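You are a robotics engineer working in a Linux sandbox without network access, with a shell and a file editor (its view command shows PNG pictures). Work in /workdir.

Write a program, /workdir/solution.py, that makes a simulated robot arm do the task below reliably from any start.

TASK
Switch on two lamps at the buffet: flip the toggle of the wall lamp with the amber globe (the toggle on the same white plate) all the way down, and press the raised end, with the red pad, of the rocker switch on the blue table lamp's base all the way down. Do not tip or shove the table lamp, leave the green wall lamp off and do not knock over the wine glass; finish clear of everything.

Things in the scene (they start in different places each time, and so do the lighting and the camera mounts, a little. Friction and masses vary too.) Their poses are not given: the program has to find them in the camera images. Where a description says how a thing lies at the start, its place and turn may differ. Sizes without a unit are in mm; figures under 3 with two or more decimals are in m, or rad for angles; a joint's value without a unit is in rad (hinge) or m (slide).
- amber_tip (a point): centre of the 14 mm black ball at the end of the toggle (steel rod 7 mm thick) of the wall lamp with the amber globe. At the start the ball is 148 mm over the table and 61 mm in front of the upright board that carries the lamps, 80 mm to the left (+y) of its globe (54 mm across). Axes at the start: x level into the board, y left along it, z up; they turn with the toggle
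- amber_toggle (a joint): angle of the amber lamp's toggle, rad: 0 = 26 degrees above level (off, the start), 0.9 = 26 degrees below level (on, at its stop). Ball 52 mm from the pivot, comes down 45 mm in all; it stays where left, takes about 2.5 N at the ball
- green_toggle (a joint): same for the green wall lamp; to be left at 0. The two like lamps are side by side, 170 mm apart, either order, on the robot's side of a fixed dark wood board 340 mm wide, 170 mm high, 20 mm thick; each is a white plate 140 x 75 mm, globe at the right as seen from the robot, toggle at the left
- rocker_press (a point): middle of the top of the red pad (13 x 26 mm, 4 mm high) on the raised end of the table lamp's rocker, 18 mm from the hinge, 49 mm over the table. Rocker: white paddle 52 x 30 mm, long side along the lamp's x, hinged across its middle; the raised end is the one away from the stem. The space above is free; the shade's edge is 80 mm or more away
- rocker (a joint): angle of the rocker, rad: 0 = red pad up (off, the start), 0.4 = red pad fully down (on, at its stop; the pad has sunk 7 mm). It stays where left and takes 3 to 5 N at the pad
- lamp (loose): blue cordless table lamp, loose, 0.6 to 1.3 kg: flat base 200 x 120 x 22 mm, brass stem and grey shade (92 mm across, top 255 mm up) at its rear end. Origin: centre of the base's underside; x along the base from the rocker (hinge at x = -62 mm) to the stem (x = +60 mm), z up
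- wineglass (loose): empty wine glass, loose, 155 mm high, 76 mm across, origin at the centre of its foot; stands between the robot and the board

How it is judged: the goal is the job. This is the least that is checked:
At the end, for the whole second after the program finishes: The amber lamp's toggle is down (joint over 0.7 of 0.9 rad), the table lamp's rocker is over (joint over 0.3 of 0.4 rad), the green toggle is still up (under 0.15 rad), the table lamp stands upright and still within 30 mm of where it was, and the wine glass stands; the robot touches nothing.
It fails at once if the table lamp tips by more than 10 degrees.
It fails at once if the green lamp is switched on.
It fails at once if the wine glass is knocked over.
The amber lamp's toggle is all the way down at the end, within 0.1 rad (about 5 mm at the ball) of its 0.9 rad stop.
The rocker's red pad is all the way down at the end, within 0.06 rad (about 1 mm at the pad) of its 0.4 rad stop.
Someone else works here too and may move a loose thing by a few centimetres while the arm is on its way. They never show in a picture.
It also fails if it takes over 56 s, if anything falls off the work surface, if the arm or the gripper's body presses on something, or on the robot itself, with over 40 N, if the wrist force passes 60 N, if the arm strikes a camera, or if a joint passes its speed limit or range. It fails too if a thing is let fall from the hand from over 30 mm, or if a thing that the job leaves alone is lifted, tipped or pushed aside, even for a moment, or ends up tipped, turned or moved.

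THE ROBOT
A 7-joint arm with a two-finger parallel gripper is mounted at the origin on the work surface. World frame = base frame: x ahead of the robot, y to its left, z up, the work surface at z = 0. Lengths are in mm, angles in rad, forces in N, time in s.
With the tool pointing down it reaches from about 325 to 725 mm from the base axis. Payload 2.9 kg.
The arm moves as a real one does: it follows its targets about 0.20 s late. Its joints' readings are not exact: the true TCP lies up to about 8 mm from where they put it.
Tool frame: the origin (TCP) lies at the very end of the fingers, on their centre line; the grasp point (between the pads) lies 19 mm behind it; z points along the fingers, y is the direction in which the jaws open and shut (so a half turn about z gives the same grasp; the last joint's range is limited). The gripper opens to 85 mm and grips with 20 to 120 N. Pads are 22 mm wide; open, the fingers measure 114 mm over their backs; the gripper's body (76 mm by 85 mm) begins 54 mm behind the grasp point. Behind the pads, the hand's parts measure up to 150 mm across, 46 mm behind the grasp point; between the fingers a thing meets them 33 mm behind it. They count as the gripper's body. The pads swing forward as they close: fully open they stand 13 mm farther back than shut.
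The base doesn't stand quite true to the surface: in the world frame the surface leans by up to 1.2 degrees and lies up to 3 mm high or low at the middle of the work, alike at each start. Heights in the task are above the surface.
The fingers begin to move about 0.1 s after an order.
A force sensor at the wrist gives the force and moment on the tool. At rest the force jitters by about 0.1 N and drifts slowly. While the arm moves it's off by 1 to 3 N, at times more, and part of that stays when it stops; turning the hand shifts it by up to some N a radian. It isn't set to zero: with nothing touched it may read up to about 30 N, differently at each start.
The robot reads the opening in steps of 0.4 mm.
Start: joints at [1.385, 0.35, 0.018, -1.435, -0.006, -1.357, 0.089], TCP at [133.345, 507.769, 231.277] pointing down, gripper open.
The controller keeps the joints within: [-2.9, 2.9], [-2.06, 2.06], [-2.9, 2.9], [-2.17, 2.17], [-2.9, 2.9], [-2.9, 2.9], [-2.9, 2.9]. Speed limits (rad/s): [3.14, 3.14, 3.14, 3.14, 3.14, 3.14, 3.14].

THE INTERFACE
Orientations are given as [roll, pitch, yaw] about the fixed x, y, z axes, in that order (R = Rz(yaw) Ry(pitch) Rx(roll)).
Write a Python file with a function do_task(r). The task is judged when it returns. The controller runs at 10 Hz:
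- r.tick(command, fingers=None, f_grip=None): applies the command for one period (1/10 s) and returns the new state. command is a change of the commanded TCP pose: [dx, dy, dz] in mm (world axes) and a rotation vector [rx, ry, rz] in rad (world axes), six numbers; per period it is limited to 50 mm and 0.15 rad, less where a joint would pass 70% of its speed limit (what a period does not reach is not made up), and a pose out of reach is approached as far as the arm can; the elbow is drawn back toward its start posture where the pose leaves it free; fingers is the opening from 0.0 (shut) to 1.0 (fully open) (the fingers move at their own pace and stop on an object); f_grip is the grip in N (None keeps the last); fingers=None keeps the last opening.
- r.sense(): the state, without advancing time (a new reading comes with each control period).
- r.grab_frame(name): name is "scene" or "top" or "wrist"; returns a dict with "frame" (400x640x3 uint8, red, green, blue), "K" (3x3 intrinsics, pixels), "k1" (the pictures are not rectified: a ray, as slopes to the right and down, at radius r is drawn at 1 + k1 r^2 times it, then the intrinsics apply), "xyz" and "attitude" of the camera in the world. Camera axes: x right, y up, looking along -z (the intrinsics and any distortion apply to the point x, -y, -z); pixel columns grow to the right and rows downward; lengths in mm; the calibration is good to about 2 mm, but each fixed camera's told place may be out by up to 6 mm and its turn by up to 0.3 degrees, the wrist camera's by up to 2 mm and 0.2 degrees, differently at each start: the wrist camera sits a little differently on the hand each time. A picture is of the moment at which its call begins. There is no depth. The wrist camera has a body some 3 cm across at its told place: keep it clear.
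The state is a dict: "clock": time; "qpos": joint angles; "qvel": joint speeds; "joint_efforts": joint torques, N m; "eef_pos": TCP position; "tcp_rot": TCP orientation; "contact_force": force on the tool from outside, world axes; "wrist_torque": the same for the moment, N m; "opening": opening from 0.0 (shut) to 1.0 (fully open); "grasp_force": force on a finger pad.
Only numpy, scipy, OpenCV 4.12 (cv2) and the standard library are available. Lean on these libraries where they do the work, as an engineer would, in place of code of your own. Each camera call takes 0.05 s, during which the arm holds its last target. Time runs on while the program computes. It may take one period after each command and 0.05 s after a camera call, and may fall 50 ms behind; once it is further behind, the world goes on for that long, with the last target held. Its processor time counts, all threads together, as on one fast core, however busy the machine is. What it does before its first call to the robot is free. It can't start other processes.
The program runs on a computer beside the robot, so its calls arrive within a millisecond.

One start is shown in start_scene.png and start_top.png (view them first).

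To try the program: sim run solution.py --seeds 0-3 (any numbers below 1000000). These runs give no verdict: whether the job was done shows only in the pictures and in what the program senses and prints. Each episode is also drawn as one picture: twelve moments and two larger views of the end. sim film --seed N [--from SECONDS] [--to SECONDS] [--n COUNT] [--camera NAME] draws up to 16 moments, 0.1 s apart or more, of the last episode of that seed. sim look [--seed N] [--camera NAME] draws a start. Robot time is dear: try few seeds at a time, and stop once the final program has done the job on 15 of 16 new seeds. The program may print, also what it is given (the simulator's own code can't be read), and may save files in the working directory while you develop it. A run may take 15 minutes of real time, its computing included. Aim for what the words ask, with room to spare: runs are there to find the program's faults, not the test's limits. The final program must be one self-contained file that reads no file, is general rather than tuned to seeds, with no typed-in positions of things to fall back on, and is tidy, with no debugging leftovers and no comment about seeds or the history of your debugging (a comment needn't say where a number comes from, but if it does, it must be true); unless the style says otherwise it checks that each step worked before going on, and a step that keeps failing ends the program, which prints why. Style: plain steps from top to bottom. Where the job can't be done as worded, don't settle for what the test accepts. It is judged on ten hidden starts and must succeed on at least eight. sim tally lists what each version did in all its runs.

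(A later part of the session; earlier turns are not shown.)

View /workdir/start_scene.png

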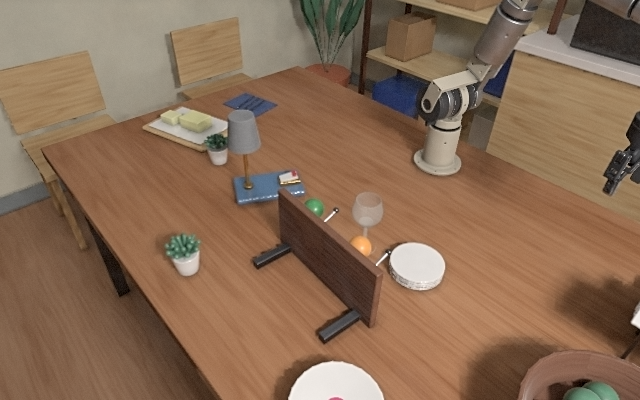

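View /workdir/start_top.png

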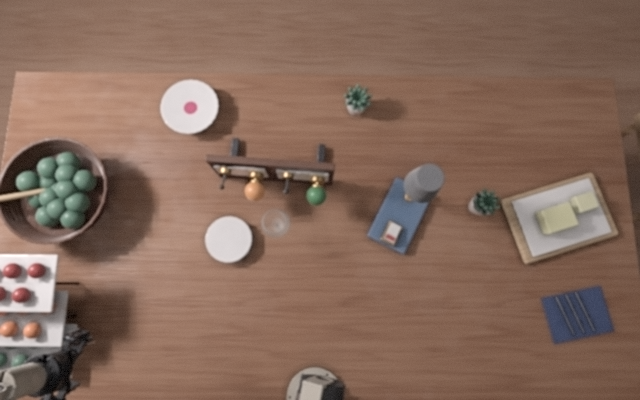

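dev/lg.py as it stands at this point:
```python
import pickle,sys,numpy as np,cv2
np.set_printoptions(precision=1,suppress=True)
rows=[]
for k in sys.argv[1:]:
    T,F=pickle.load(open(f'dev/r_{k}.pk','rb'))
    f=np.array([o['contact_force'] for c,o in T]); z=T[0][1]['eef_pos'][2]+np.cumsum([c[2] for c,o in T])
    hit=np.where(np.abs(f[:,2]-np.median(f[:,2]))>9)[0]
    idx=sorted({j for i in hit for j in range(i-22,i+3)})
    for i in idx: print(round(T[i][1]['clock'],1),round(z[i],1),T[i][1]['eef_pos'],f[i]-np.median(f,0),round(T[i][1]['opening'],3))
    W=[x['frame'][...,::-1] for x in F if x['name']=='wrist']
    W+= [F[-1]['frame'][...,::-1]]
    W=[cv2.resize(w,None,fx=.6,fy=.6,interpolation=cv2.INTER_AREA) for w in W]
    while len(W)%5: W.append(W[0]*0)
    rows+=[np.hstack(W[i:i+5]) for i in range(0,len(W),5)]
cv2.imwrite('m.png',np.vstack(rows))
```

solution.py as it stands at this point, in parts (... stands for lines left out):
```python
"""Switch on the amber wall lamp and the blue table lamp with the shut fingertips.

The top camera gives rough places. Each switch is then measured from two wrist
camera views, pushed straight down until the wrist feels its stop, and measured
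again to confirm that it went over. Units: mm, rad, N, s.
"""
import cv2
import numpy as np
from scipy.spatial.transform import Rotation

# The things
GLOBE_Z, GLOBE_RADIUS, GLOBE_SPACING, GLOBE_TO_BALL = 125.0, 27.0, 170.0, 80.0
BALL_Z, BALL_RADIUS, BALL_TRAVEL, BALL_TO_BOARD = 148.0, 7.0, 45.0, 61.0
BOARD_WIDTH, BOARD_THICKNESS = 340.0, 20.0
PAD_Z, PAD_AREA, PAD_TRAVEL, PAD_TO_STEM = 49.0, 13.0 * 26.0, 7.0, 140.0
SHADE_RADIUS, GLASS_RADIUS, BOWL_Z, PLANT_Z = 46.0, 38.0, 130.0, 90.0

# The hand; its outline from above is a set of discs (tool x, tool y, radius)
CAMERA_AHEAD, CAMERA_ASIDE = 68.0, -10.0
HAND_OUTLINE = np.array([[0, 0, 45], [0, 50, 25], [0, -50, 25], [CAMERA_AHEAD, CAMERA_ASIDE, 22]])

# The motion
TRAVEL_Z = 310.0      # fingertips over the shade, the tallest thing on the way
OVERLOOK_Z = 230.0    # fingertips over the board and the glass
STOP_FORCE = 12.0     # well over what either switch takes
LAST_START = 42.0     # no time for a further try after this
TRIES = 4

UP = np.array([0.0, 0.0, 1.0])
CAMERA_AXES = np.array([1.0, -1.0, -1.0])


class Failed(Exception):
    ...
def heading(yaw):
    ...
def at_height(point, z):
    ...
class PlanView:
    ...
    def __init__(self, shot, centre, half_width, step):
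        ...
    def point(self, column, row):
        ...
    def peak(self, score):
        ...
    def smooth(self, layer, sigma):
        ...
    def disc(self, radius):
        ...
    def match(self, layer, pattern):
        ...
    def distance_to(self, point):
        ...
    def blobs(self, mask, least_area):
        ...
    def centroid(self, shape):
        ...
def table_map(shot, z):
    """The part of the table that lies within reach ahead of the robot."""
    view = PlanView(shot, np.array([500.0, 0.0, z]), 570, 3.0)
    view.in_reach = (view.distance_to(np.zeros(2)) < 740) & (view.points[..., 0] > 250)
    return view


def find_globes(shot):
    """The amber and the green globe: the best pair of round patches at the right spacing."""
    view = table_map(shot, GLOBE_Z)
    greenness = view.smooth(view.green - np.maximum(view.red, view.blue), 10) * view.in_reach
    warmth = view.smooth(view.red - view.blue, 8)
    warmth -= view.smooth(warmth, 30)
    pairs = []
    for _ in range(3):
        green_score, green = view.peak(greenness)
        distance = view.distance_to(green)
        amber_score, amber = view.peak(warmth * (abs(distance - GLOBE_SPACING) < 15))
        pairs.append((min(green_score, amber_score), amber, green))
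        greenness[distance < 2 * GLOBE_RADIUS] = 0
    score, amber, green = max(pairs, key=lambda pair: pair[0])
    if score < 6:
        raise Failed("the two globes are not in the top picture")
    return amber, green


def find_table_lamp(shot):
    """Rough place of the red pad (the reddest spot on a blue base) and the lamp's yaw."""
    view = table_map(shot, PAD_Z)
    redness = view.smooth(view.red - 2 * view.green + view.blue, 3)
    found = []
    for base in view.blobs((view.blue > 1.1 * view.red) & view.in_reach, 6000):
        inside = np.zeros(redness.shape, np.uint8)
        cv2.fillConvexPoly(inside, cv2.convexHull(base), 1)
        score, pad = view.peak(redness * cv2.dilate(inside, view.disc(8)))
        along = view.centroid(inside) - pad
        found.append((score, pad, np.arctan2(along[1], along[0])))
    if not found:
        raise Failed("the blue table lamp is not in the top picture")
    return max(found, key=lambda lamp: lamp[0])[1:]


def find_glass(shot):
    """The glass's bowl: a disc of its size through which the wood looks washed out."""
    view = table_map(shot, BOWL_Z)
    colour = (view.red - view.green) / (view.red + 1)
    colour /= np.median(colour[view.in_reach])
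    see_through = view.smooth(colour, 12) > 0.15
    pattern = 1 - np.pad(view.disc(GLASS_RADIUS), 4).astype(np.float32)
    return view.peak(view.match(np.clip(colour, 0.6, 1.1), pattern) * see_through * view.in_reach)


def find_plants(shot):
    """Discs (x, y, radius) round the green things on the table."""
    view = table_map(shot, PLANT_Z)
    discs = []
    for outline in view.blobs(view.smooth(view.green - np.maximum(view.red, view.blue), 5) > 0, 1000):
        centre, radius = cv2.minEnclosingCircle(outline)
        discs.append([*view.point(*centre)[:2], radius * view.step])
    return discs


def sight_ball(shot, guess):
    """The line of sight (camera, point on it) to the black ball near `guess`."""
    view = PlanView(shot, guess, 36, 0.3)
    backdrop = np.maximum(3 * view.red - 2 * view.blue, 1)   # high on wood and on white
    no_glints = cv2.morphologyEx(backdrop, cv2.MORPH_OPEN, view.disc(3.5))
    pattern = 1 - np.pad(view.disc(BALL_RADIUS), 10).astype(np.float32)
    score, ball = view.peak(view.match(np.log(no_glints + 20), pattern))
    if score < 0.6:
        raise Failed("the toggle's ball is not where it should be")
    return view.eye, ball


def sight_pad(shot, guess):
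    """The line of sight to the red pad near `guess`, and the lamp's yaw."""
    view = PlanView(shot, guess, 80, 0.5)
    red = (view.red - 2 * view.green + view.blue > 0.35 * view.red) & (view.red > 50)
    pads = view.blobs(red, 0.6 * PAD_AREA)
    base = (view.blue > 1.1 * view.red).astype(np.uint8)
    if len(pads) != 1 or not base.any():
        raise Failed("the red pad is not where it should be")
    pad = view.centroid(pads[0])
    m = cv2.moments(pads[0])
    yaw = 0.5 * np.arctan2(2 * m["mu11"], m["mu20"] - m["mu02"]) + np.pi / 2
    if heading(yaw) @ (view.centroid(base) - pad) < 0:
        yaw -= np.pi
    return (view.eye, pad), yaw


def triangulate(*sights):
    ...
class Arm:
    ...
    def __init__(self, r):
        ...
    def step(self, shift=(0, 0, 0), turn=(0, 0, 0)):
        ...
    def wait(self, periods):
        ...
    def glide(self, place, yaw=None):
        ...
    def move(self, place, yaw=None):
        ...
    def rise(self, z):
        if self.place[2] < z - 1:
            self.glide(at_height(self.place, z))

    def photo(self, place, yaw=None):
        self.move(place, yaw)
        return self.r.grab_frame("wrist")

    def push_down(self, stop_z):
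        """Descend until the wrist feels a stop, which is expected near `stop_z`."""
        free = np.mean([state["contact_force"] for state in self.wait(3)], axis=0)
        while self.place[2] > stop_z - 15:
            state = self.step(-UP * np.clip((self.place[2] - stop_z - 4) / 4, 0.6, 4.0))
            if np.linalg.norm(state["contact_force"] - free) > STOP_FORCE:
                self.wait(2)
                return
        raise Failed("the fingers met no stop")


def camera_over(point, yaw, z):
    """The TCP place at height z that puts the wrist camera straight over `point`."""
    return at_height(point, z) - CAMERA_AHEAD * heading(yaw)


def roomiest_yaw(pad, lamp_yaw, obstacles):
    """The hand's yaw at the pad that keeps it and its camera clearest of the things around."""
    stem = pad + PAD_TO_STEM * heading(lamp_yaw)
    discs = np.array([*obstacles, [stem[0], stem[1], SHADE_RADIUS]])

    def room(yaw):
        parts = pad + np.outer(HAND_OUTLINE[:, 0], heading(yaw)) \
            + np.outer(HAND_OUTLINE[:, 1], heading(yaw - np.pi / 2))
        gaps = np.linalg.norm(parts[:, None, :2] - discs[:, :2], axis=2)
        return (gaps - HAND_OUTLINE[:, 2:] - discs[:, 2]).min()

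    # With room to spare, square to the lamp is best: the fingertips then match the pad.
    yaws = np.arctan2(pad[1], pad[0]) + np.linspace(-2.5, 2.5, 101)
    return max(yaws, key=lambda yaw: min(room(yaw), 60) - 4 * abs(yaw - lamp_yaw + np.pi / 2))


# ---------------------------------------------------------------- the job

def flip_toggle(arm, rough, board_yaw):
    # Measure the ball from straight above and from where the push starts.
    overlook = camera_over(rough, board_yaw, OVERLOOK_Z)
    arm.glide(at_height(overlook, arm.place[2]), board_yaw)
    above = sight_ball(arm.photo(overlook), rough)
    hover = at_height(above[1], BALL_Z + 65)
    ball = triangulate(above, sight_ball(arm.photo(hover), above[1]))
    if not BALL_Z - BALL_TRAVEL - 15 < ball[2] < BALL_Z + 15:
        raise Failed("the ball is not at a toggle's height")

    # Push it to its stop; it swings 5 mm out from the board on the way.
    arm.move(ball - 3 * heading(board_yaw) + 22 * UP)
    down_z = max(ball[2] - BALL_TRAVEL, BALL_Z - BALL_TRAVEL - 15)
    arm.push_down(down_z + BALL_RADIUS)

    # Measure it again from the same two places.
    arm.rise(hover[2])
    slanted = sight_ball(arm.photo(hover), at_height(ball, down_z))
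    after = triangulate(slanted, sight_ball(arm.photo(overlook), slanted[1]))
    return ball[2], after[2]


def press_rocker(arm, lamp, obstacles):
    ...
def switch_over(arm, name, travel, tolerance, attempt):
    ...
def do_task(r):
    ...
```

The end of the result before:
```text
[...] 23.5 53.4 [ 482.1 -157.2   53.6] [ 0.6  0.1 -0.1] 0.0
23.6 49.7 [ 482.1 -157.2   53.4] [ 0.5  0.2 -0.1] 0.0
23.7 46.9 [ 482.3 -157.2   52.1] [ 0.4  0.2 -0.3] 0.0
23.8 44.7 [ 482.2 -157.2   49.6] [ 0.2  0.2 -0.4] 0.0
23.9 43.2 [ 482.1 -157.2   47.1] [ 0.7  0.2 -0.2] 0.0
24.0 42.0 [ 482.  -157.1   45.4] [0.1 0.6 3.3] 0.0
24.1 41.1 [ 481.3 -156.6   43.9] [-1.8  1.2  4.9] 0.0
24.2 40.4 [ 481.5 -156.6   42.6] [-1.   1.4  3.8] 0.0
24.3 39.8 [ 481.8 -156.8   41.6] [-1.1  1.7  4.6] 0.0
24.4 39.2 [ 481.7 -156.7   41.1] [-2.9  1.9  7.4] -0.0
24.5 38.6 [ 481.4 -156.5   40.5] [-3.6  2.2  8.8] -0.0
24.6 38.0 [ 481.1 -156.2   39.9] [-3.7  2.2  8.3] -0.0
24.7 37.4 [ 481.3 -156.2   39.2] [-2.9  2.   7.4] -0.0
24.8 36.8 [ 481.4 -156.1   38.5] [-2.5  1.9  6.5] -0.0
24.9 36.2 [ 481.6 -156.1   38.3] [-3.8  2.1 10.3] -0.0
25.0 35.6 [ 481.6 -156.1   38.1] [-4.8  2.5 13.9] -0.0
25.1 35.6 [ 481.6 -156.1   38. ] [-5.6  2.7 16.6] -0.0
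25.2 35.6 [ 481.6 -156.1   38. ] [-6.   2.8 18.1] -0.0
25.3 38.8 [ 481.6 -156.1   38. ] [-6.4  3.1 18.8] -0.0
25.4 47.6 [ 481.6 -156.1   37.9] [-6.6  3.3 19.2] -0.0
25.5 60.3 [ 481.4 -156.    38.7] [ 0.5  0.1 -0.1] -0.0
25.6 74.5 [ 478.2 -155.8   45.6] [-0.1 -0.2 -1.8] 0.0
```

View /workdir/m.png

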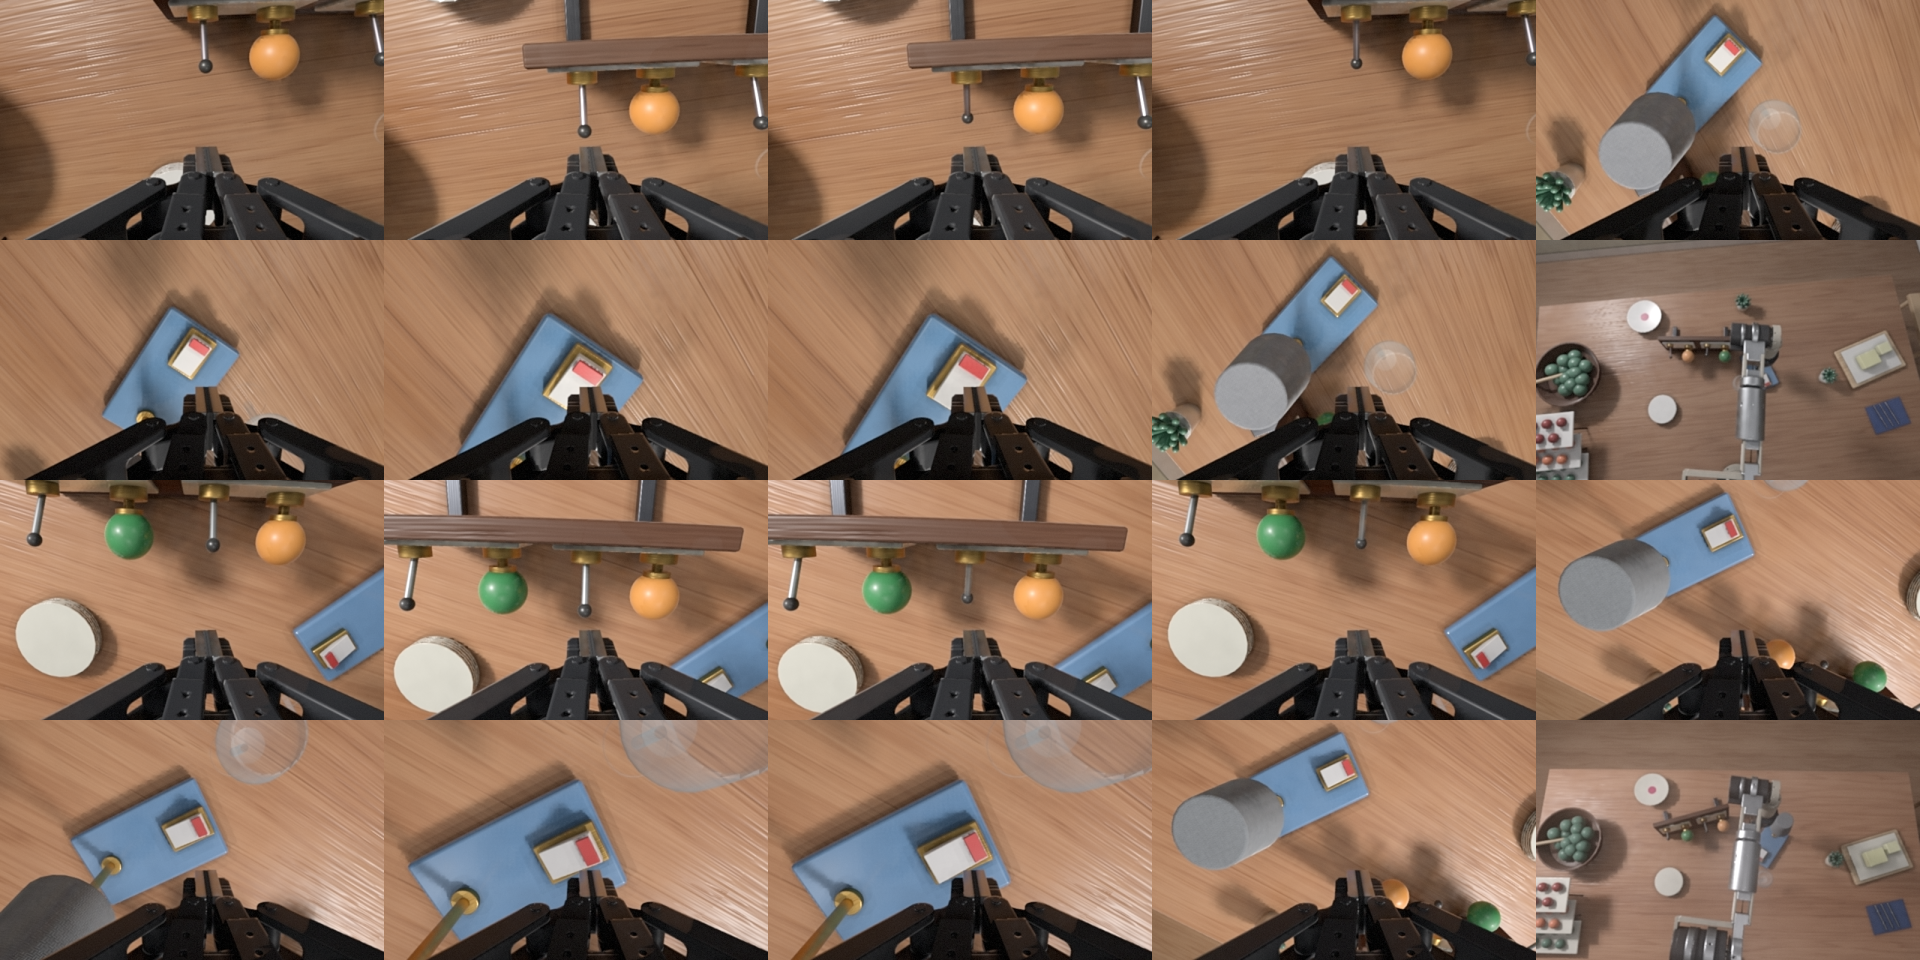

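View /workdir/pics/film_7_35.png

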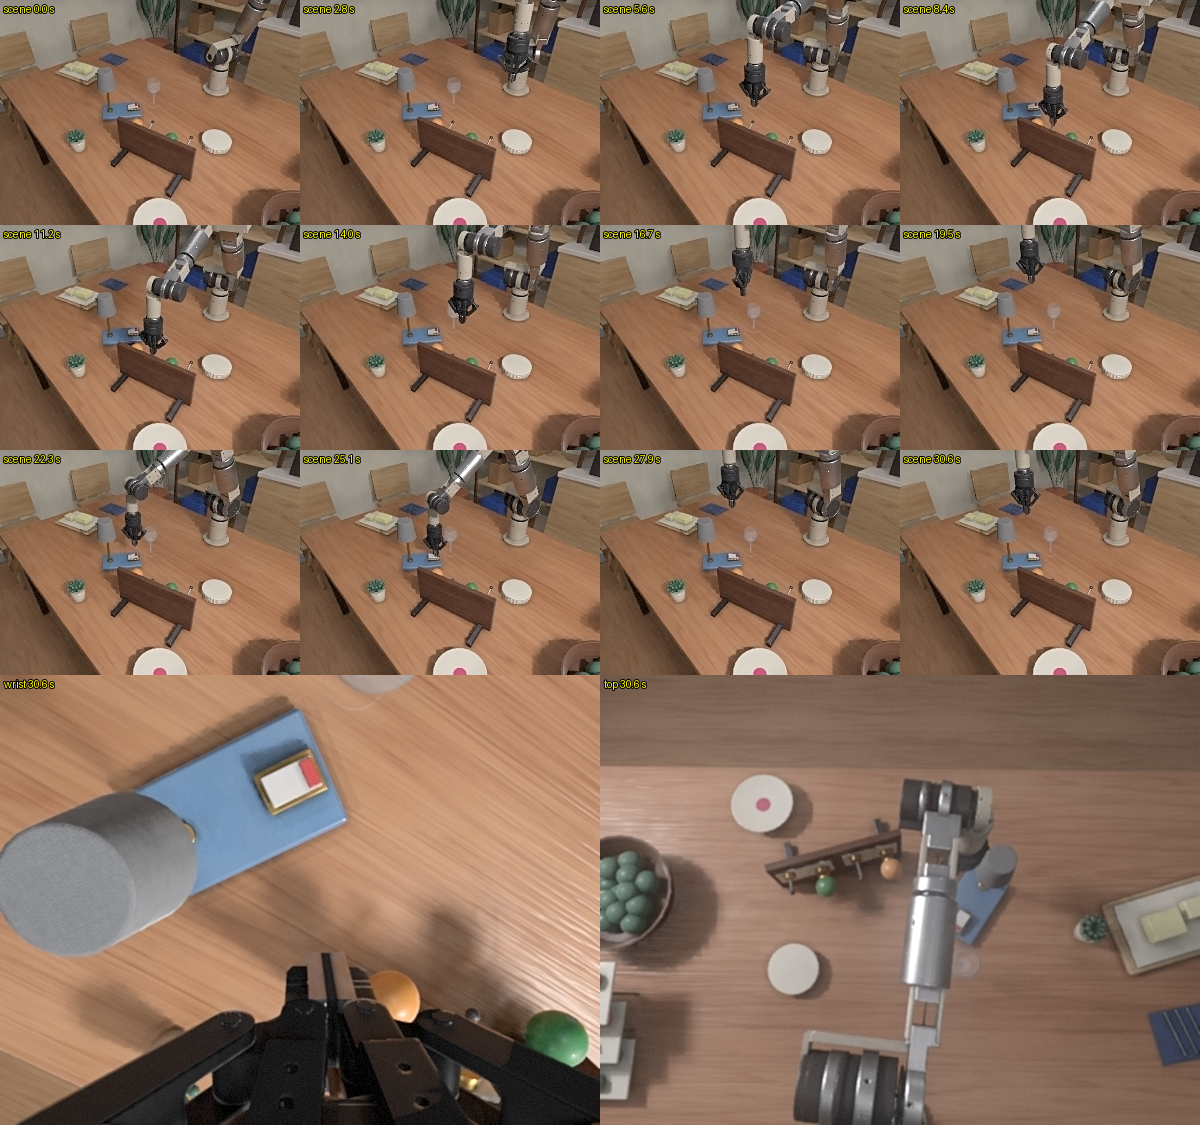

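```bash
cd /workdir; python3 - <<'E'
s=open('solution.py').read()
def rep(a,b):
    global s
    assert s.count(a)==1,a
    s=s.replace(a,b)
def between(a,b,new):
    global s
    i=s.index(a); j=s.index(b,i) if b else len(s); s=s[:i]+new+s[j:]
rep("pushed straight down until","pushed down until")
between("# The things","# The motion",'''# The things; _Z is the height of a centre, _TOP that of the highest point
GLOBE_Z, GLOBE_RADIUS, GLOBE_SPACING, GLOBE_TO_BALL = 125.0, 27.0, 170.0, 80.0
BALL_Z, BALL_RADIUS, BALL_TRAVEL, BALL_TO_BOARD = 148.0, 7.0, 45.0, 61.0
BOARD_WIDTH, BOARD_THICKNESS, BOARD_TOP = 340.0, 20.0, 170.0
PAD_Z, PAD_AREA, PAD_TRAVEL, PAD_TO_STEM = 49.0, 13.0 * 26.0, 7.0, 140.0
PAD_SWING = 0.5       # the pad moves away from the stem by this share of its drop
SHADE_RADIUS, SHADE_TOP = 46.0, 255.0
GLASS_RADIUS, GLASS_TOP, BOWL_Z = 38.0, 155.0, 130.0
PLANT_Z, PLANT_TOP = 90.0, 150.0

# The hand as discs: tool x, tool y, radius, lowest height while it presses the rocker
CAMERA_AHEAD = 68.0
HAND_PARTS = np.array([[0, 0, 45, 90], [0, 50, 25, 90], [0, -50, 25, 90], [CAMERA_AHEAD, -10, 22, 165]])

''')
rep("STOP_FORCE = 12.0 ","STOP_FORCE = 14.0 ")
rep('''    return view.peak(view.match(np.clip(colour, 0.6, 1.1), pattern) * see_through * view.in_reach)
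''','''    score, glass = view.peak(view.match(np.clip(colour, 0.6, 1.1), pattern) * see_through * view.in_reach)
    if score < 0.4:
        raise Failed("the wine glass is not in the top picture")
    return glass
''')
rep("Discs (x, y, radius) round","Discs (x, y, radius, top) round")
rep("radius * view.step])","radius * view.step, PLANT_TOP])")
rep("np.maximum(3 * view.red - 2 * view.blue, 1)   # high on wood and on white","view.red + 2 * abs(view.red - view.blue)   # high on all that is coloured or white")
between("    def push_down","def camera_over",'''    def push(self, direction, stop_z):
        """Go down along `direction` until the wrist feels a stop (due at `stop_z`), then ease off."""
        free = np.mean([state["contact_force"] for state in self.wait(3)], axis=0)
        stopped = False
        while not stopped and self.place[2] > stop_z - 15:
            state = self.step(direction * np.clip((self.place[2] - stop_z - 6) / 4, 0.6, 4.0))
            force = state["contact_force"] - free
            stopped = force[2] > STOP_FORCE or np.linalg.norm(force) > 1.5 * STOP_FORCE
        self.wait(2)
        for _ in range(6):
            self.step(2 * UP)
        if not stopped:
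            raise Failed("the fingers met no stop")


''')
between("    discs = np.array([*obstacles","    # With room",'''    things = np.array([*obstacles, [stem[0], stem[1], SHADE_RADIUS, SHADE_TOP]])
    may_meet = HAND_PARTS[:, 3:] < things[:, 3]

    def room(yaw):
        parts = pad + HAND_PARTS[:, :2] @ [heading(yaw), heading(yaw - np.pi / 2)]
        distances = np.linalg.norm(parts[:, None, :2] - things[:, :2], axis=2)
        return (distances - HAND_PARTS[:, 2:3] - things[:, 2])[may_meet].min()

''')
rep("min(room(yaw), 60)","min(room(yaw), 70)")
between("def flip_toggle",None,'''def survey(arm):
    """Rough places of both switches, and discs (x, y, radius, top) to keep clear of."""
    shot = arm.r.grab_frame("top")
    amber, green = find_globes(shot)
    pad, lamp_yaw = find_table_lamp(shot)
    glass = find_glass(shot)

    left = (amber - green) / np.linalg.norm(amber - green) * np.sign(amber[1] - green[1])
    board_yaw = np.arctan2(-left[0], left[1])
    ball = at_height(amber + GLOBE_TO_BALL * left, BALL_Z)
    board = (ball + green) / 2 + (BALL_TO_BOARD + BOARD_THICKNESS / 2) * heading(board_yaw)

    obstacles = [[*(board + along * left)[:2], BOARD_THICKNESS, BOARD_TOP]
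                 for along in np.linspace(-BOARD_WIDTH / 2, BOARD_WIDTH / 2, 12)]
    obstacles += [[*globe[:2], GLOBE_RADIUS, GLOBE_Z + GLOBE_RADIUS] for globe in (amber, green)]
    obstacles += [[*glass[:2], GLASS_RADIUS, GLASS_TOP], *find_plants(shot)]
    return ball, board_yaw, pad, lamp_yaw, obstacles


def check_drop(name, heights, travel, tolerance):
    """`heights` are all the measured heights of a switch, the latest last."""
    drop = max(heights) - heights[-1]
    if drop < travel - tolerance:
        raise Failed(f"the {name} came down only {drop:.1f} of {travel:.0f} mm")
    print(f"The {name} was pushed to its stop and is seen {drop:.1f} mm lower.")


def flip_toggle(arm, rough, board_yaw, heights):
    # Measure the ball from straight above and, at a slant, from over the push.
    overlook = camera_over(rough, board_yaw, OVERLOOK_Z)
    arm.glide(at_height(overlook, TRAVEL_Z), board_yaw)
    above = sight_ball(arm.photo(overlook), rough)
    hover = at_height(above[1], BALL_Z + 65)
    ball = triangulate(above, sight_ball(arm.photo(hover), above[1]))
    lowest_z = BALL_Z - BALL_TRAVEL - 15
    if not lowest_z < ball[2] < BALL_Z + 15:
        raise Failed("the ball is not at a toggle's height")
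    heights.append(ball[2])

    # Push it to its stop; it swings 5 mm out from the board on the way.
    down_z = max(max(heights) - BALL_TRAVEL, lowest_z)
    arm.move(ball - 3 * heading(board_yaw) + 22 * UP)
    arm.push(-UP, down_z + BALL_RADIUS)

    # Measure it again from the same two places.
    arm.rise(hover[2])
    slanted = sight_ball(arm.photo(hover), at_height(ball, down_z))
    above = sight_ball(arm.photo(overlook), slanted[1])
    heights.append(triangulate(above, slanted)[2])
    check_drop("toggle's ball", heights, BALL_TRAVEL, tolerance=4.0)


def press_rocker(arm, rough, lamp_yaw, obstacles, heights):
    # Find the pad from straight above; the lamp may have been moved since the survey.
    overlook_yaw = roomiest_yaw(rough, lamp_yaw, obstacles)
    overlook = camera_over(rough, overlook_yaw, TRAVEL_Z)
    above, lamp_yaw = sight_pad(arm.photo(overlook, overlook_yaw), rough)
    pad = above[1]

    # Come down over it in two stages, making sure that it has stayed put.
    arm.glide(at_height(pad, TRAVEL_Z), roomiest_yaw(pad, lamp_yaw, obstacles))
    for z in (GLASS_TOP + 25, PAD_Z + 65):
        hover = at_height(pad, z)
        slanted, lamp_yaw = sight_pad(arm.photo(hover), pad)
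        if np.linalg.norm(slanted[1] - pad) > 9:
            raise Failed("the table lamp has been moved")
    pad = triangulate(above, slanted)
    heights.append(pad[2])

    # Press it to its stop, following its swing so as not to shove the lamp.
    arm.move(pad + 3 * heading(lamp_yaw) + 13 * UP)
    arm.push(-UP - PAD_SWING * heading(lamp_yaw), pad[2] - PAD_TRAVEL)

    # Measure it again from the same two places.
    arm.rise(hover[2])
    slanted, _ = sight_pad(arm.photo(hover), pad)
    arm.rise(TRAVEL_Z)
    above, _ = sight_pad(arm.photo(overlook, overlook_yaw), pad)
    heights.append(triangulate(above, slanted)[2])
    check_drop("red pad", heights, PAD_TRAVEL, tolerance=3.5)


def with_retries(step, arm, *arguments):
    """Do a step, repeating it if it fails; the hand ends at travel height either way."""
    for _ in range(TRIES):
        try:
            return step(arm, *arguments)
        except Failed as reason:
            print(f"{step.__name__}: {reason}")
        finally:
            arm.rise(TRAVEL_Z)
        if arm.r.sense()["clock"] > LAST_START:
            break
    raise Failed(f"{step.__name__} kept failing")


def do_task(r):
    arm = Arm(r)
    ball_heights, pad_heights = [], []
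    try:
        # 1. Survey the table from the top camera while the arm is out of the way.
        ball, board_yaw, pad, lamp_yaw, obstacles = with_retries(survey, arm)
        # 2. Flip the amber lamp's toggle.
        with_retries(flip_toggle, arm, ball, board_yaw, ball_heights)
        # 3. Press the table lamp's rocker.
        with_retries(press_rocker, arm, pad, lamp_yaw, obstacles, pad_heights)
        print("Both lamps are on.")
    except Failed as reason:
        print(f"Stopped: {reason}.")
    # 4. Come to rest above everything.
    arm.wait(4)
''')
rep("LAST_START = 42.0 ","LAST_START = 38.0 ")
open('solution.py','w').write(s)
E
cat solution.py dev/tail.py > dev/t.py; sim run dev/t.py --seeds 5,36,38,17
```

```text
seed 5: ran (31.23 s, 0.08 s of it while the program computed)
  peaks (forces smoothed over 0.04 s; joint_speed as a share of its limit): {'wrist_N': 22.93, 'joint_speed': 0.23}
  printed:
      tri [580.8 241.1 142.8]
      tri [580.7 240.4  95.2]
    The toggle's ball was pushed to its stop and is seen 47.6 mm lower.
      yaw [ 422. -186.   49.] 0.45 -2.07
      yaw [ 420. -194.   49.] 0.3 -2.23
      tri [ 419.8 -193.6   41.6]
      tri [ 415.9 -194.5   35.3]
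    The red pad was pushed to its stop and is seen 6.2 mm lower.
    Both lamps are on.
    log 26040
seed 36: ran (32.33 s, 0.08 s of it while the program computed)
  peaks (forces smoothed over 0.04 s; joint_speed as a share of its limit): {'wrist_N': 21.47, 'joint_speed': 0.29}
  printed:
      tri [438.6 164.7 142.5]
      tri [438.6 164.1  96. ]
    The toggle's ball was pushed to its stop and is seen 46.5 mm lower.
      yaw [ 572. -267.   49.] -0.13 -2.69
      yaw [ 570. -268.   49.] -0.29 -2.89
      tri [ 569.4 -267.8   43.3]
      tri [ 565.4 -266.5   35.5]
    The red pad was pushed to its stop and is seen 7.8 mm lower.
    Both lamps are on.
    log 27960
seed 38: ran (32.22 s, 0.07 s of it while the program computed)
  peaks (forces smoothed over 0.04 s; joint_speed as a share of its limit): {'wrist_N': 24.27, 'joint_speed': 0.31}; upsets: ['wineglass was moved 34 mm at 3.6 s']
  printed:
      tri [495.3 133.3 142.8]
      tri [495.6 133.   97.8]
    The toggle's ball was pushed to its stop and is seen 45.0 mm lower.
      yaw [ 431. -129.   49.] 0.17 -2.39
      yaw [ 427. -137.   49.] 0.09 -2.51
      tri [ 427.1 -137.1   42.6]
      tri [ 423.  -137.    34.6]
    The red pad was pushed to its stop and is seen 8.0 mm lower.
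    Both lamps are on.
    log 25980
seed 17: ran (32.72 s, 0.07 s of it while the program computed)
  peaks (forces smoothed over 0.04 s; joint_speed as a share of its limit): {'wrist_N': 21.43, 'joint_speed': 0.28}
  printed:
      tri [567.5 -17.9 144.7]
      tri [567.6 -18.4 100.2]
    The toggle's ball was pushed to its stop and is seen 44.6 mm lower.
      yaw [ 518. -285.   49.] 0.43 -2.15
      yaw [ 522. -298.   49.] 0.27 -2.32
      tri [ 521.7 -298.1   45.7]
      tri [ 517.8 -298.8   36.7]
    The red pad was pushed to its stop and is seen 9.0 mm lower.
    Both lamps are on.
    log 28847
seed 5 drawn, picture: /workdir/pics/film_11_5.png
seed 17 drawn, picture: /workdir/pics/film_11_17.png
seed 36 drawn, picture: /workdir/pics/film_11_36.png
seed 38 drawn, picture: /workdir/pics/film_11_38.png
4 run
```

```bash
cd /workdir; python3 dev/lg.py 25980 27960 | awk '$2<55 || ($2<112 && $2>50 && NR<40)'
```

View /workdir/m.png

```text
8.7 111.6 [494.1 132.4 113.2] [-0.8 -1.   2. ] 0.0
8.8 111.0 [494.1 132.4 112.6] [-0.5 -0.7  2.4] 0.0
8.9 110.4 [494.2 132.4 112. ] [-0.4 -0.7  2.2] 0.0
9.0 109.8 [494.2 132.5 111.4] [ 0.  -0.5  2.1] 0.0
9.1 109.2 [494.3 132.5 110.8] [ 0.1 -0.7  2.2] 0.0
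9.2 108.6 [494.4 132.5 110.2] [ 0.4 -0.8  2.3] 0.0
9.3 108.0 [494.5 132.5 109.5] [ 0.2 -0.8  2. ] 0.0
9.4 107.4 [494.6 132.6 109. ] [ 0.5 -1.1  2.3] 0.0
9.5 106.8 [494.7 132.6 108.5] [ 0.9 -1.1  2.7] 0.0
9.6 106.2 [494.5 132.7 107.9] [ 1.5 -0.8  2.7] 0.0
9.7 105.6 [494.3 132.8 107.2] [ 1.5 -0.6  2.5] 0.0
9.8 105.0 [494.2 132.8 106.6] [ 1.5 -0.2  2.8] 0.0
9.9 104.4 [494.1 132.8 106. ] [ 1.4 -0.   3. ] 0.0
10.0 103.8 [494.  132.8 105.3] [1.3 0.1 2.5] 0.0
10.1 103.2 [494.  132.8 104.7] [1.4 0.3 2.7] 0.0
10.2 102.6 [493.9 132.7 104.1] [1.7 0.4 2.6] 0.0
10.3 102.0 [493.9 132.7 103.5] [1.4 0.4 3. ] 0.0
10.4 101.4 [493.9 132.7 102.9] [1.4 0.5 2.9] -0.0
10.5 100.8 [494.  132.6 102.6] [0.4 0.6 5.9] -0.0
10.6 100.2 [494.1 132.6 102.4] [-0.1  0.4  8.2] 0.0
10.7 99.6 [494.1 132.6 102.3] [-0.7  0.4 10.8] 0.0
10.8 99.0 [494.1 132.6 102.2] [-1.1  0.4 12.8] 0.0
10.9 98.4 [494.2 132.6 102. ] [-0.7  0.2 15.1] 0.0
11.0 98.4 [494.2 132.7 101.9] [-1.3  0.4 17.2] 0.0
11.1 98.4 [494.2 132.7 101.8] [-1.6  0.2 18.3] 0.0
11.2 100.4 [494.2 132.7 101.8] [-1.8  0.1 18.8] 0.0
11.3 102.4 [494.2 132.7 101.8] [-2.2 -0.  19.3] 0.0
11.4 104.4 [494.2 132.7 101.8] [-0.7  0.5 18.5] 0.0
11.5 106.4 [494.2 132.7 101.8] [-0.5  0.5 18.3] 0.0
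11.6 108.4 [494.  132.6 102.1] [ 3.1  1.  12.2] 0.0
11.7 110.4 [493.3 132.4 102.5] [3.6 1.1 6. ] 0.0
23.5 55.8 [ 431.7 -136.7   56.2] [ 0.1  0.  -0.2] 0.0
23.6 55.8 [ 431.7 -136.5   56. ] [ 0.1 -0.1  0.1] 0.0
23.7 55.8 [ 431.6 -136.3   55.9] [ 0.2  0.1 -0.1] 0.0
23.8 52.3 [ 431.6 -136.2   55.6] [0.5 0.4 0.2] 0.0
23.9 49.6 [ 431.  -136.7   54.5] [ 0.1 -0.   0.4] 0.0
24.0 47.7 [ 429.7 -136.9   52.2] [ 0.3 -0.1 -0.4] 0.0
24.1 46.2 [ 428.5 -137.1   49.9] [ 0.3  0.1 -0.2] 0.0
24.2 45.1 [ 427.6 -137.3   48.1] [ 0.1  0.2 -0.1] 0.0
24.3 44.3 [ 426.9 -137.4   46.6] [ 0.3 -0.1 -0.1] 0.0
24.4 43.6 [ 426.3 -137.5   45.5] [0.6 0.4 0.3] 0.0
24.5 43.0 [ 426.2 -137.5   45. ] [0.  0.6 3.3] 0.0
24.6 42.4 [ 425.6 -137.6   44.2] [-0.1  0.6  3.1] 0.0
24.7 41.8 [ 425.1 -137.6   43.4] [-0.7  0.6  3.1] 0.0
24.8 41.2 [ 424.6 -137.6   42.7] [-0.7  0.6  3.5] 0.0
24.9 40.6 [ 424.2 -137.7   42.1] [-1.3  0.4  3.3] 0.0
25.0 40.0 [ 423.9 -137.7   41.4] [-2.1  0.4  4. ] -0.0
25.1 39.4 [ 423.6 -137.8   40.9] [-2.2  0.6  5. ] -0.0
25.2 38.8 [ 423.3 -137.8   40.5] [-2.9  0.9  6.7] -0.0
25.3 38.2 [ 423.  -137.8   39.9] [-3.2  0.8  6.8] -0.0
25.4 37.6 [ 422.5 -137.9   39.3] [-3.6  0.5  7.3] -0.0
25.5 37.0 [ 422.1 -138.    38.7] [-3.6  0.8  6.8] -0.0
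25.6 36.4 [ 421.7 -138.    38. ] [-3.6  0.7  6.6] -0.0
25.7 35.8 [ 421.6 -138.1   37.7] [-4.   1.2  9.8] -0.0
25.8 35.2 [ 421.6 -138.1   37.5] [-4.6  1.6 13.6] -0.0
25.9 34.6 [ 421.5 -138.1   37.4] [-5.   2.3 17.4] -0.0
26.0 34.6 [ 421.5 -138.1   37.3] [-5.6  2.6 20.8] -0.0
26.1 34.6 [ 421.5 -138.1   37.2] [-6.   2.7 22.8] -0.0
26.2 36.6 [ 421.5 -138.1   37.2] [-6.3  2.7 23. ] -0.0
26.3 38.6 [ 421.6 -138.1   37.2] [-6.3  2.8 23.3] -0.0
26.4 40.6 [ 421.5 -138.1   37.2] [-5.6  2.8 22.5] -0.0
26.5 42.6 [ 421.4 -138.1   37.5] [-1.7  0.6 13.4] -0.0
26.6 44.6 [ 421.3 -138.    37.9] [0.5 0.2 4.9] -0.0
26.7 46.6 [ 419.7 -137.6   38.6] [-0.2 -0.1 -0.5] 0.0
24.1 52.9 [ 573.6 -268.8   56.1] [ 0.5  0.4 -0.2] 0.0
24.2 50.3 [ 572.8 -268.5   54.3] [ 0.1  0.5 -0.6] 0.0
24.3 48.4 [ 571.6 -268.1   52. ] [ 0.3  0.8 -0.1] 0.0
24.4 46.9 [ 570.5 -267.8   49.7] [ 0.6 -0.1 -0.2] 0.0
24.5 45.8 [ 569.7 -267.5   47.9] [ 0.3  0.2 -0.2] 0.0
24.6 44.9 [ 569.2 -267.5   46.8] [0.5 1.  3. ] 0.0
24.7 44.3 [ 568.4 -267.2   45.6] [0.5 0.3 3. ] 0.0
24.8 43.7 [ 567.7 -267.    44.6] [0.4 0.7 2.5] 0.0
24.9 43.1 [ 567.2 -266.8   43.7] [0.4 0.7 2.6] 0.0
25.0 42.5 [ 566.8 -266.7   43. ] [-0.1  1.1  3.2] 0.0
25.1 41.9 [ 566.5 -266.6   42.4] [-1.   1.3  4.9] -0.0
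25.2 41.3 [ 566.1 -266.5   41.8] [-1.9  2.1  6.4] -0.0
25.3 40.7 [ 565.7 -266.4   41.2] [-1.8  2.   6.6] -0.0
25.4 40.1 [ 565.2 -266.3   40.5] [-2.   2.1  6.4] -0.0
25.5 39.5 [ 564.8 -266.2   39.8] [-2.5  2.   6.1] -0.0
25.6 38.9 [ 564.5 -266.1   39.3] [-2.7  2.1  7.4] -0.0
25.7 38.3 [ 564.5 -266.2   39.2] [-2.5  2.4  9. ] -0.0
25.8 37.7 [ 564.5 -266.2   39.2] [-2.8  2.4 10.6] -0.0
25.9 37.1 [ 564.5 -266.1   39.1] [-3.1  2.7 12.4] -0.0
26.0 36.5 [ 564.5 -266.2   39. ] [-3.1  2.7 13.8] -0.0
26.1 36.5 [ 564.5 -266.1   38.9] [-3.2  2.6 15.2] -0.0
26.2 36.5 [ 564.5 -266.1   38.9] [-3.1  2.6 15.7] -0.0
26.3 38.5 [ 564.4 -266.1   38.9] [-3.2  2.6 15.1] -0.0
26.4 40.5 [ 564.5 -266.1   39.1] [-2.7  2.1 11.8] -0.0
26.5 42.5 [ 564.5 -266.1   39.2] [-2.2  1.9  7.1] -0.0
26.6 44.5 [ 564.4 -266.1   39.6] [0.1 0.8 2.4] -0.0
```

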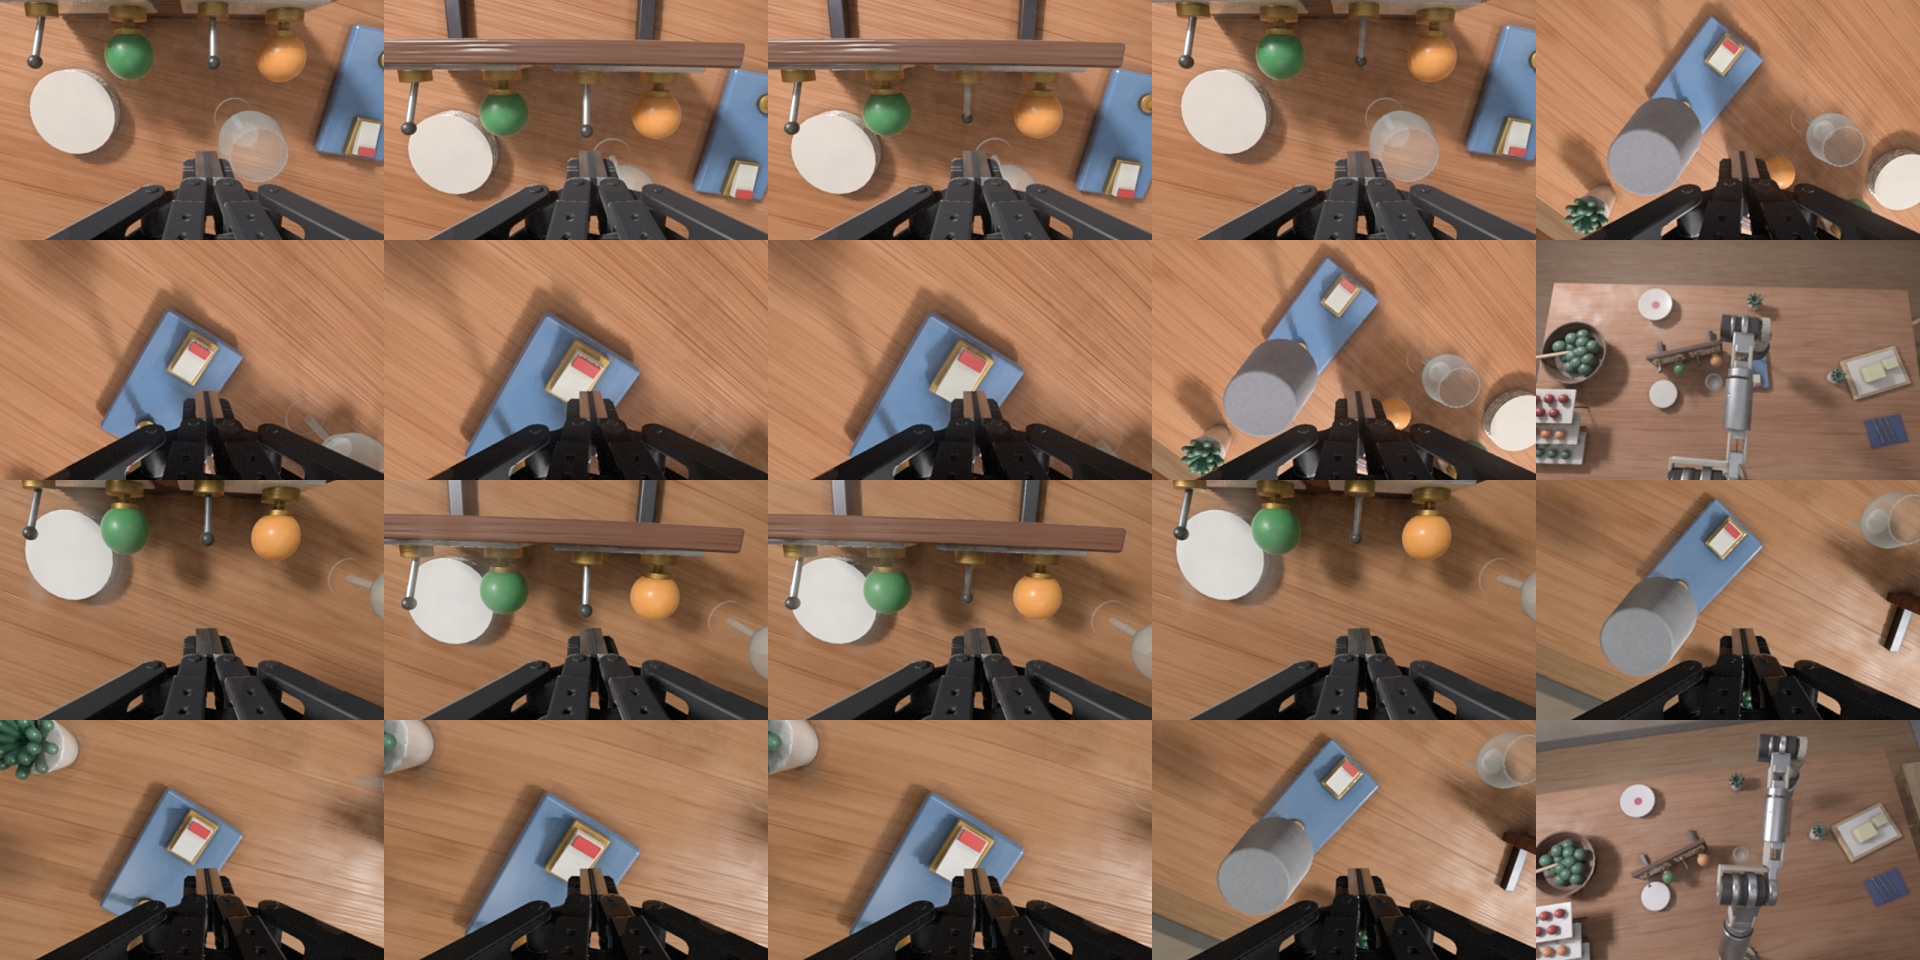

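```bash
cd /workdir; python3 - <<'E'
s=open('solution.py').read()
def rep(a,b,n=1):
    global s
    assert s.count(a)==n,(a,s.count(a))
    s=s.replace(a,b)
rep("# The hand as discs: tool x, tool y, radius, lowest height while it presses the rocker","# What sticks out of the hand (two finger linkages, the camera), as discs:\n# tool x, tool y, radius, lowest height while it presses the rocker")
rep("[[0, 0, 45, 90], [0, 50","[[0, 50")
rep("min(room(yaw), 70)","min(room(yaw), 60)")
rep("# With room to spare, square to the lamp is best: the fingertips then match the pad.","# Among yaws with room to spare, take the one nearest to square with the pad.")
rep("STOP_FORCE =","EASY_REACH = 670.0    # from the base axis, at either of these heights\nSTOP_FORCE =")
rep('''    """The TCP place at height z that puts the wrist camera straight over `point`."""
    return at_height(point, z) - CAMERA_AHEAD * heading(yaw)
''','''    """The TCP place at height z that puts the wrist camera over `point`, as far as reach allows."""
    place = (point - CAMERA_AHEAD * heading(yaw))[:2]
    return at_height(place * min(1, EASY_REACH / np.linalg.norm(place)), z)
''')
rep("> 0.35 * view.red","> 0.28 * view.red")
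rep('''    """The part of the table that lies within reach ahead of the robot."""''','''    """A map of the table ahead of the robot, and the mask of what lies within reach."""''')
rep('''    view.in_reach = (view.distance_to(np.zeros(2)) < 740) & (view.points[..., 0] > 250)
    return view
''','''    return view, (view.distance_to(np.zeros(2)) < 760) & (view.points[..., 0] > 200)
''')
rep("view = table_map(shot, PLANT_Z)","view, _ = table_map(shot, PLANT_Z)")
rep("view = table_map(","view, in_reach = table_map(",3)
s=s.replace("view.in_reach","in_reach")
rep("from straight above","from above",2)
open('solution.py','w').write(s)
E
sed -i 's/sc,gl=S.find_glass(f); print(i,round(sc,2),end=.; .)/gl=S.find_glass(f); print(i,round(np.hypot(*pad[:2])),gl[:2],end="; ")/' dev/off.py; python3 dev/off.py | tail -1; sim run solution.py --seeds 100-107
```

```text
1 462 [443.  78.]; 2 453 [428.  69.]; 3 504 [497. 120.]; 4 527 [500.  18.]; 5 498 [413.  24.]; 6 473 [428. -60.]; 7 613 [497.  42.]; 8 414 [452.   0.]; 11 583 [446.  78.]; 12 533 [437.  -9.]; 13 470 [527.  42.]; 14 462 [425. 129.]; 15 532 [437.  81.]; 16 623 [422.  72.]; 17 602 [488. 102.]; 18 558 [ 464. -108.]; 19 529 [479.  66.]; 20 593 [503.  24.]; 21 521 [491.   6.]; 22 575 [410.  63.]; 23 421 [482. 117.]; 24 581 [452. -12.]; 25 511 [509.  45.]; 26 566 [524.  48.]; 27 488 [ 419. -102.]; 28 519 [485.  69.]; 29 415 [446. 105.]; 30 560 [500. -33.]; 31 606 [386.  81.]; 32 526 [422. 114.]; 33 563 [488. 126.]; 34 599 [425.  36.]; 35 593 [440. -99.]; 36 512 [506. -12.]; 37 508 [449.  60.]; 38 490 [ 353. -132.]; 39 645 [467. -63.]; 40 548 [446. -60.]; 41 460 [443.  90.]; 42 635 [398.  90.]; 43 504 [380. -75.]; 44 500 [521. 186.]; 45 608 [512.  -9.]; 46 578 [ 380. -102.]; seed 100: ran (32.55 s, 0.05 s of it while the program computed)
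  peaks (forces smoothed over 0.04 s; joint_speed as a share of its limit): {'wrist_N': 24.79, 'joint_speed': 0.21}
  printed:
    The toggle's ball was pushed to its stop and is seen 47.7 mm lower.
    The red pad was pushed to its stop and is seen 6.1 mm lower.
    Both lamps are on.
seed 101: ran (31.75 s, 0.05 s of it while the program computed)
  peaks (forces smoothed over 0.04 s; joint_speed as a share of its limit): {'wrist_N': 23.17, 'joint_speed': 0.25}
  printed:
    The toggle's ball was pushed to its stop and is seen 46.4 mm lower.
    The red pad was pushed to its stop and is seen 7.4 mm lower.
    Both lamps are on.
seed 102: ran (31.65 s, 0.05 s of it while the program computed)
  peaks (forces smoothed over 0.04 s; joint_speed as a share of its limit): {'wrist_N': 23.42, 'joint_speed': 0.22}; upsets: ['wineglass was moved 26 mm at 4.2 s']
  printed:
    The toggle's ball was pushed to its stop and is seen 45.0 mm lower.
    The red pad was pushed to its stop and is seen 8.7 mm lower.
    Both lamps are on.
seed 103: ran (33.26 s, 0.06 s of it while the program computed)
  peaks (forces smoothed over 0.04 s; joint_speed as a share of its limit): {'wrist_N': 21.57, 'joint_speed': 0.29}; upsets: ['wineglass was moved 18 mm at 7.3 s']
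  printed:
    The toggle's ball was pushed to its stop and is seen 45.0 mm lower.
    The red pad was pushed to its stop and is seen 8.0 mm lower.
    Both lamps are on.
seed 104: ran (32.3 s)
  peaks (forces smoothed over 0.04 s; joint_speed as a share of its limit): {'wrist_N': 23.01, 'joint_speed': 0.27}
  printed:
    The toggle's ball was pushed to its stop and is seen 45.2 mm lower.
    The red pad was pushed to its stop and is seen 7.2 mm lower.
    Both lamps are on.
seed 105: ran (32.8 s)
  peaks (forces smoothed over 0.04 s; joint_speed as a share of its limit): {'wrist_N': 22.33, 'joint_speed': 0.27}; upsets: ['wineglass was moved 29 mm at 7.9 s']
  printed:
    The toggle's ball was pushed to its stop and is seen 46.4 mm lower.
    The red pad was pushed to its stop and is seen 6.7 mm lower.
    Both lamps are on.
seed 106: ran (32.7 s)
  peaks (forces smoothed over 0.04 s; joint_speed as a share of its limit): {'wrist_N': 24.02, 'joint_speed': 0.29}
  printed:
    The toggle's ball was pushed to its stop and is seen 47.4 mm lower.
    The red pad was pushed to its stop and is seen 6.6 mm lower.
    Both lamps are on.
seed 107: ran (31.8 s)
  peaks (forces smoothed over 0.04 s; joint_speed as a share of its limit): {'wrist_N': 20.97, 'joint_speed': 0.25}
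  printed:
    The toggle's ball was pushed to its stop and is seen 45.2 mm lower.
    The red pad was pushed to its stop and is seen 7.6 mm lower.
    Both lamps are on.
seed 100 drawn, picture: /workdir/pics/film_19_100.png
seed 101 drawn, picture: /workdir/pics/film_19_101.png
seed 102 drawn, picture: /workdir/pics/film_19_102.png
seed 103 drawn, picture: /workdir/pics/film_19_103.png
seed 104 drawn, picture: /workdir/pics/film_19_104.png
seed 105 drawn, picture: /workdir/pics/film_19_105.png
seed 106 drawn, picture: /workdir/pics/film_19_106.png
seed 107 drawn, picture: /workdir/pics/film_19_107.png
8 run
```

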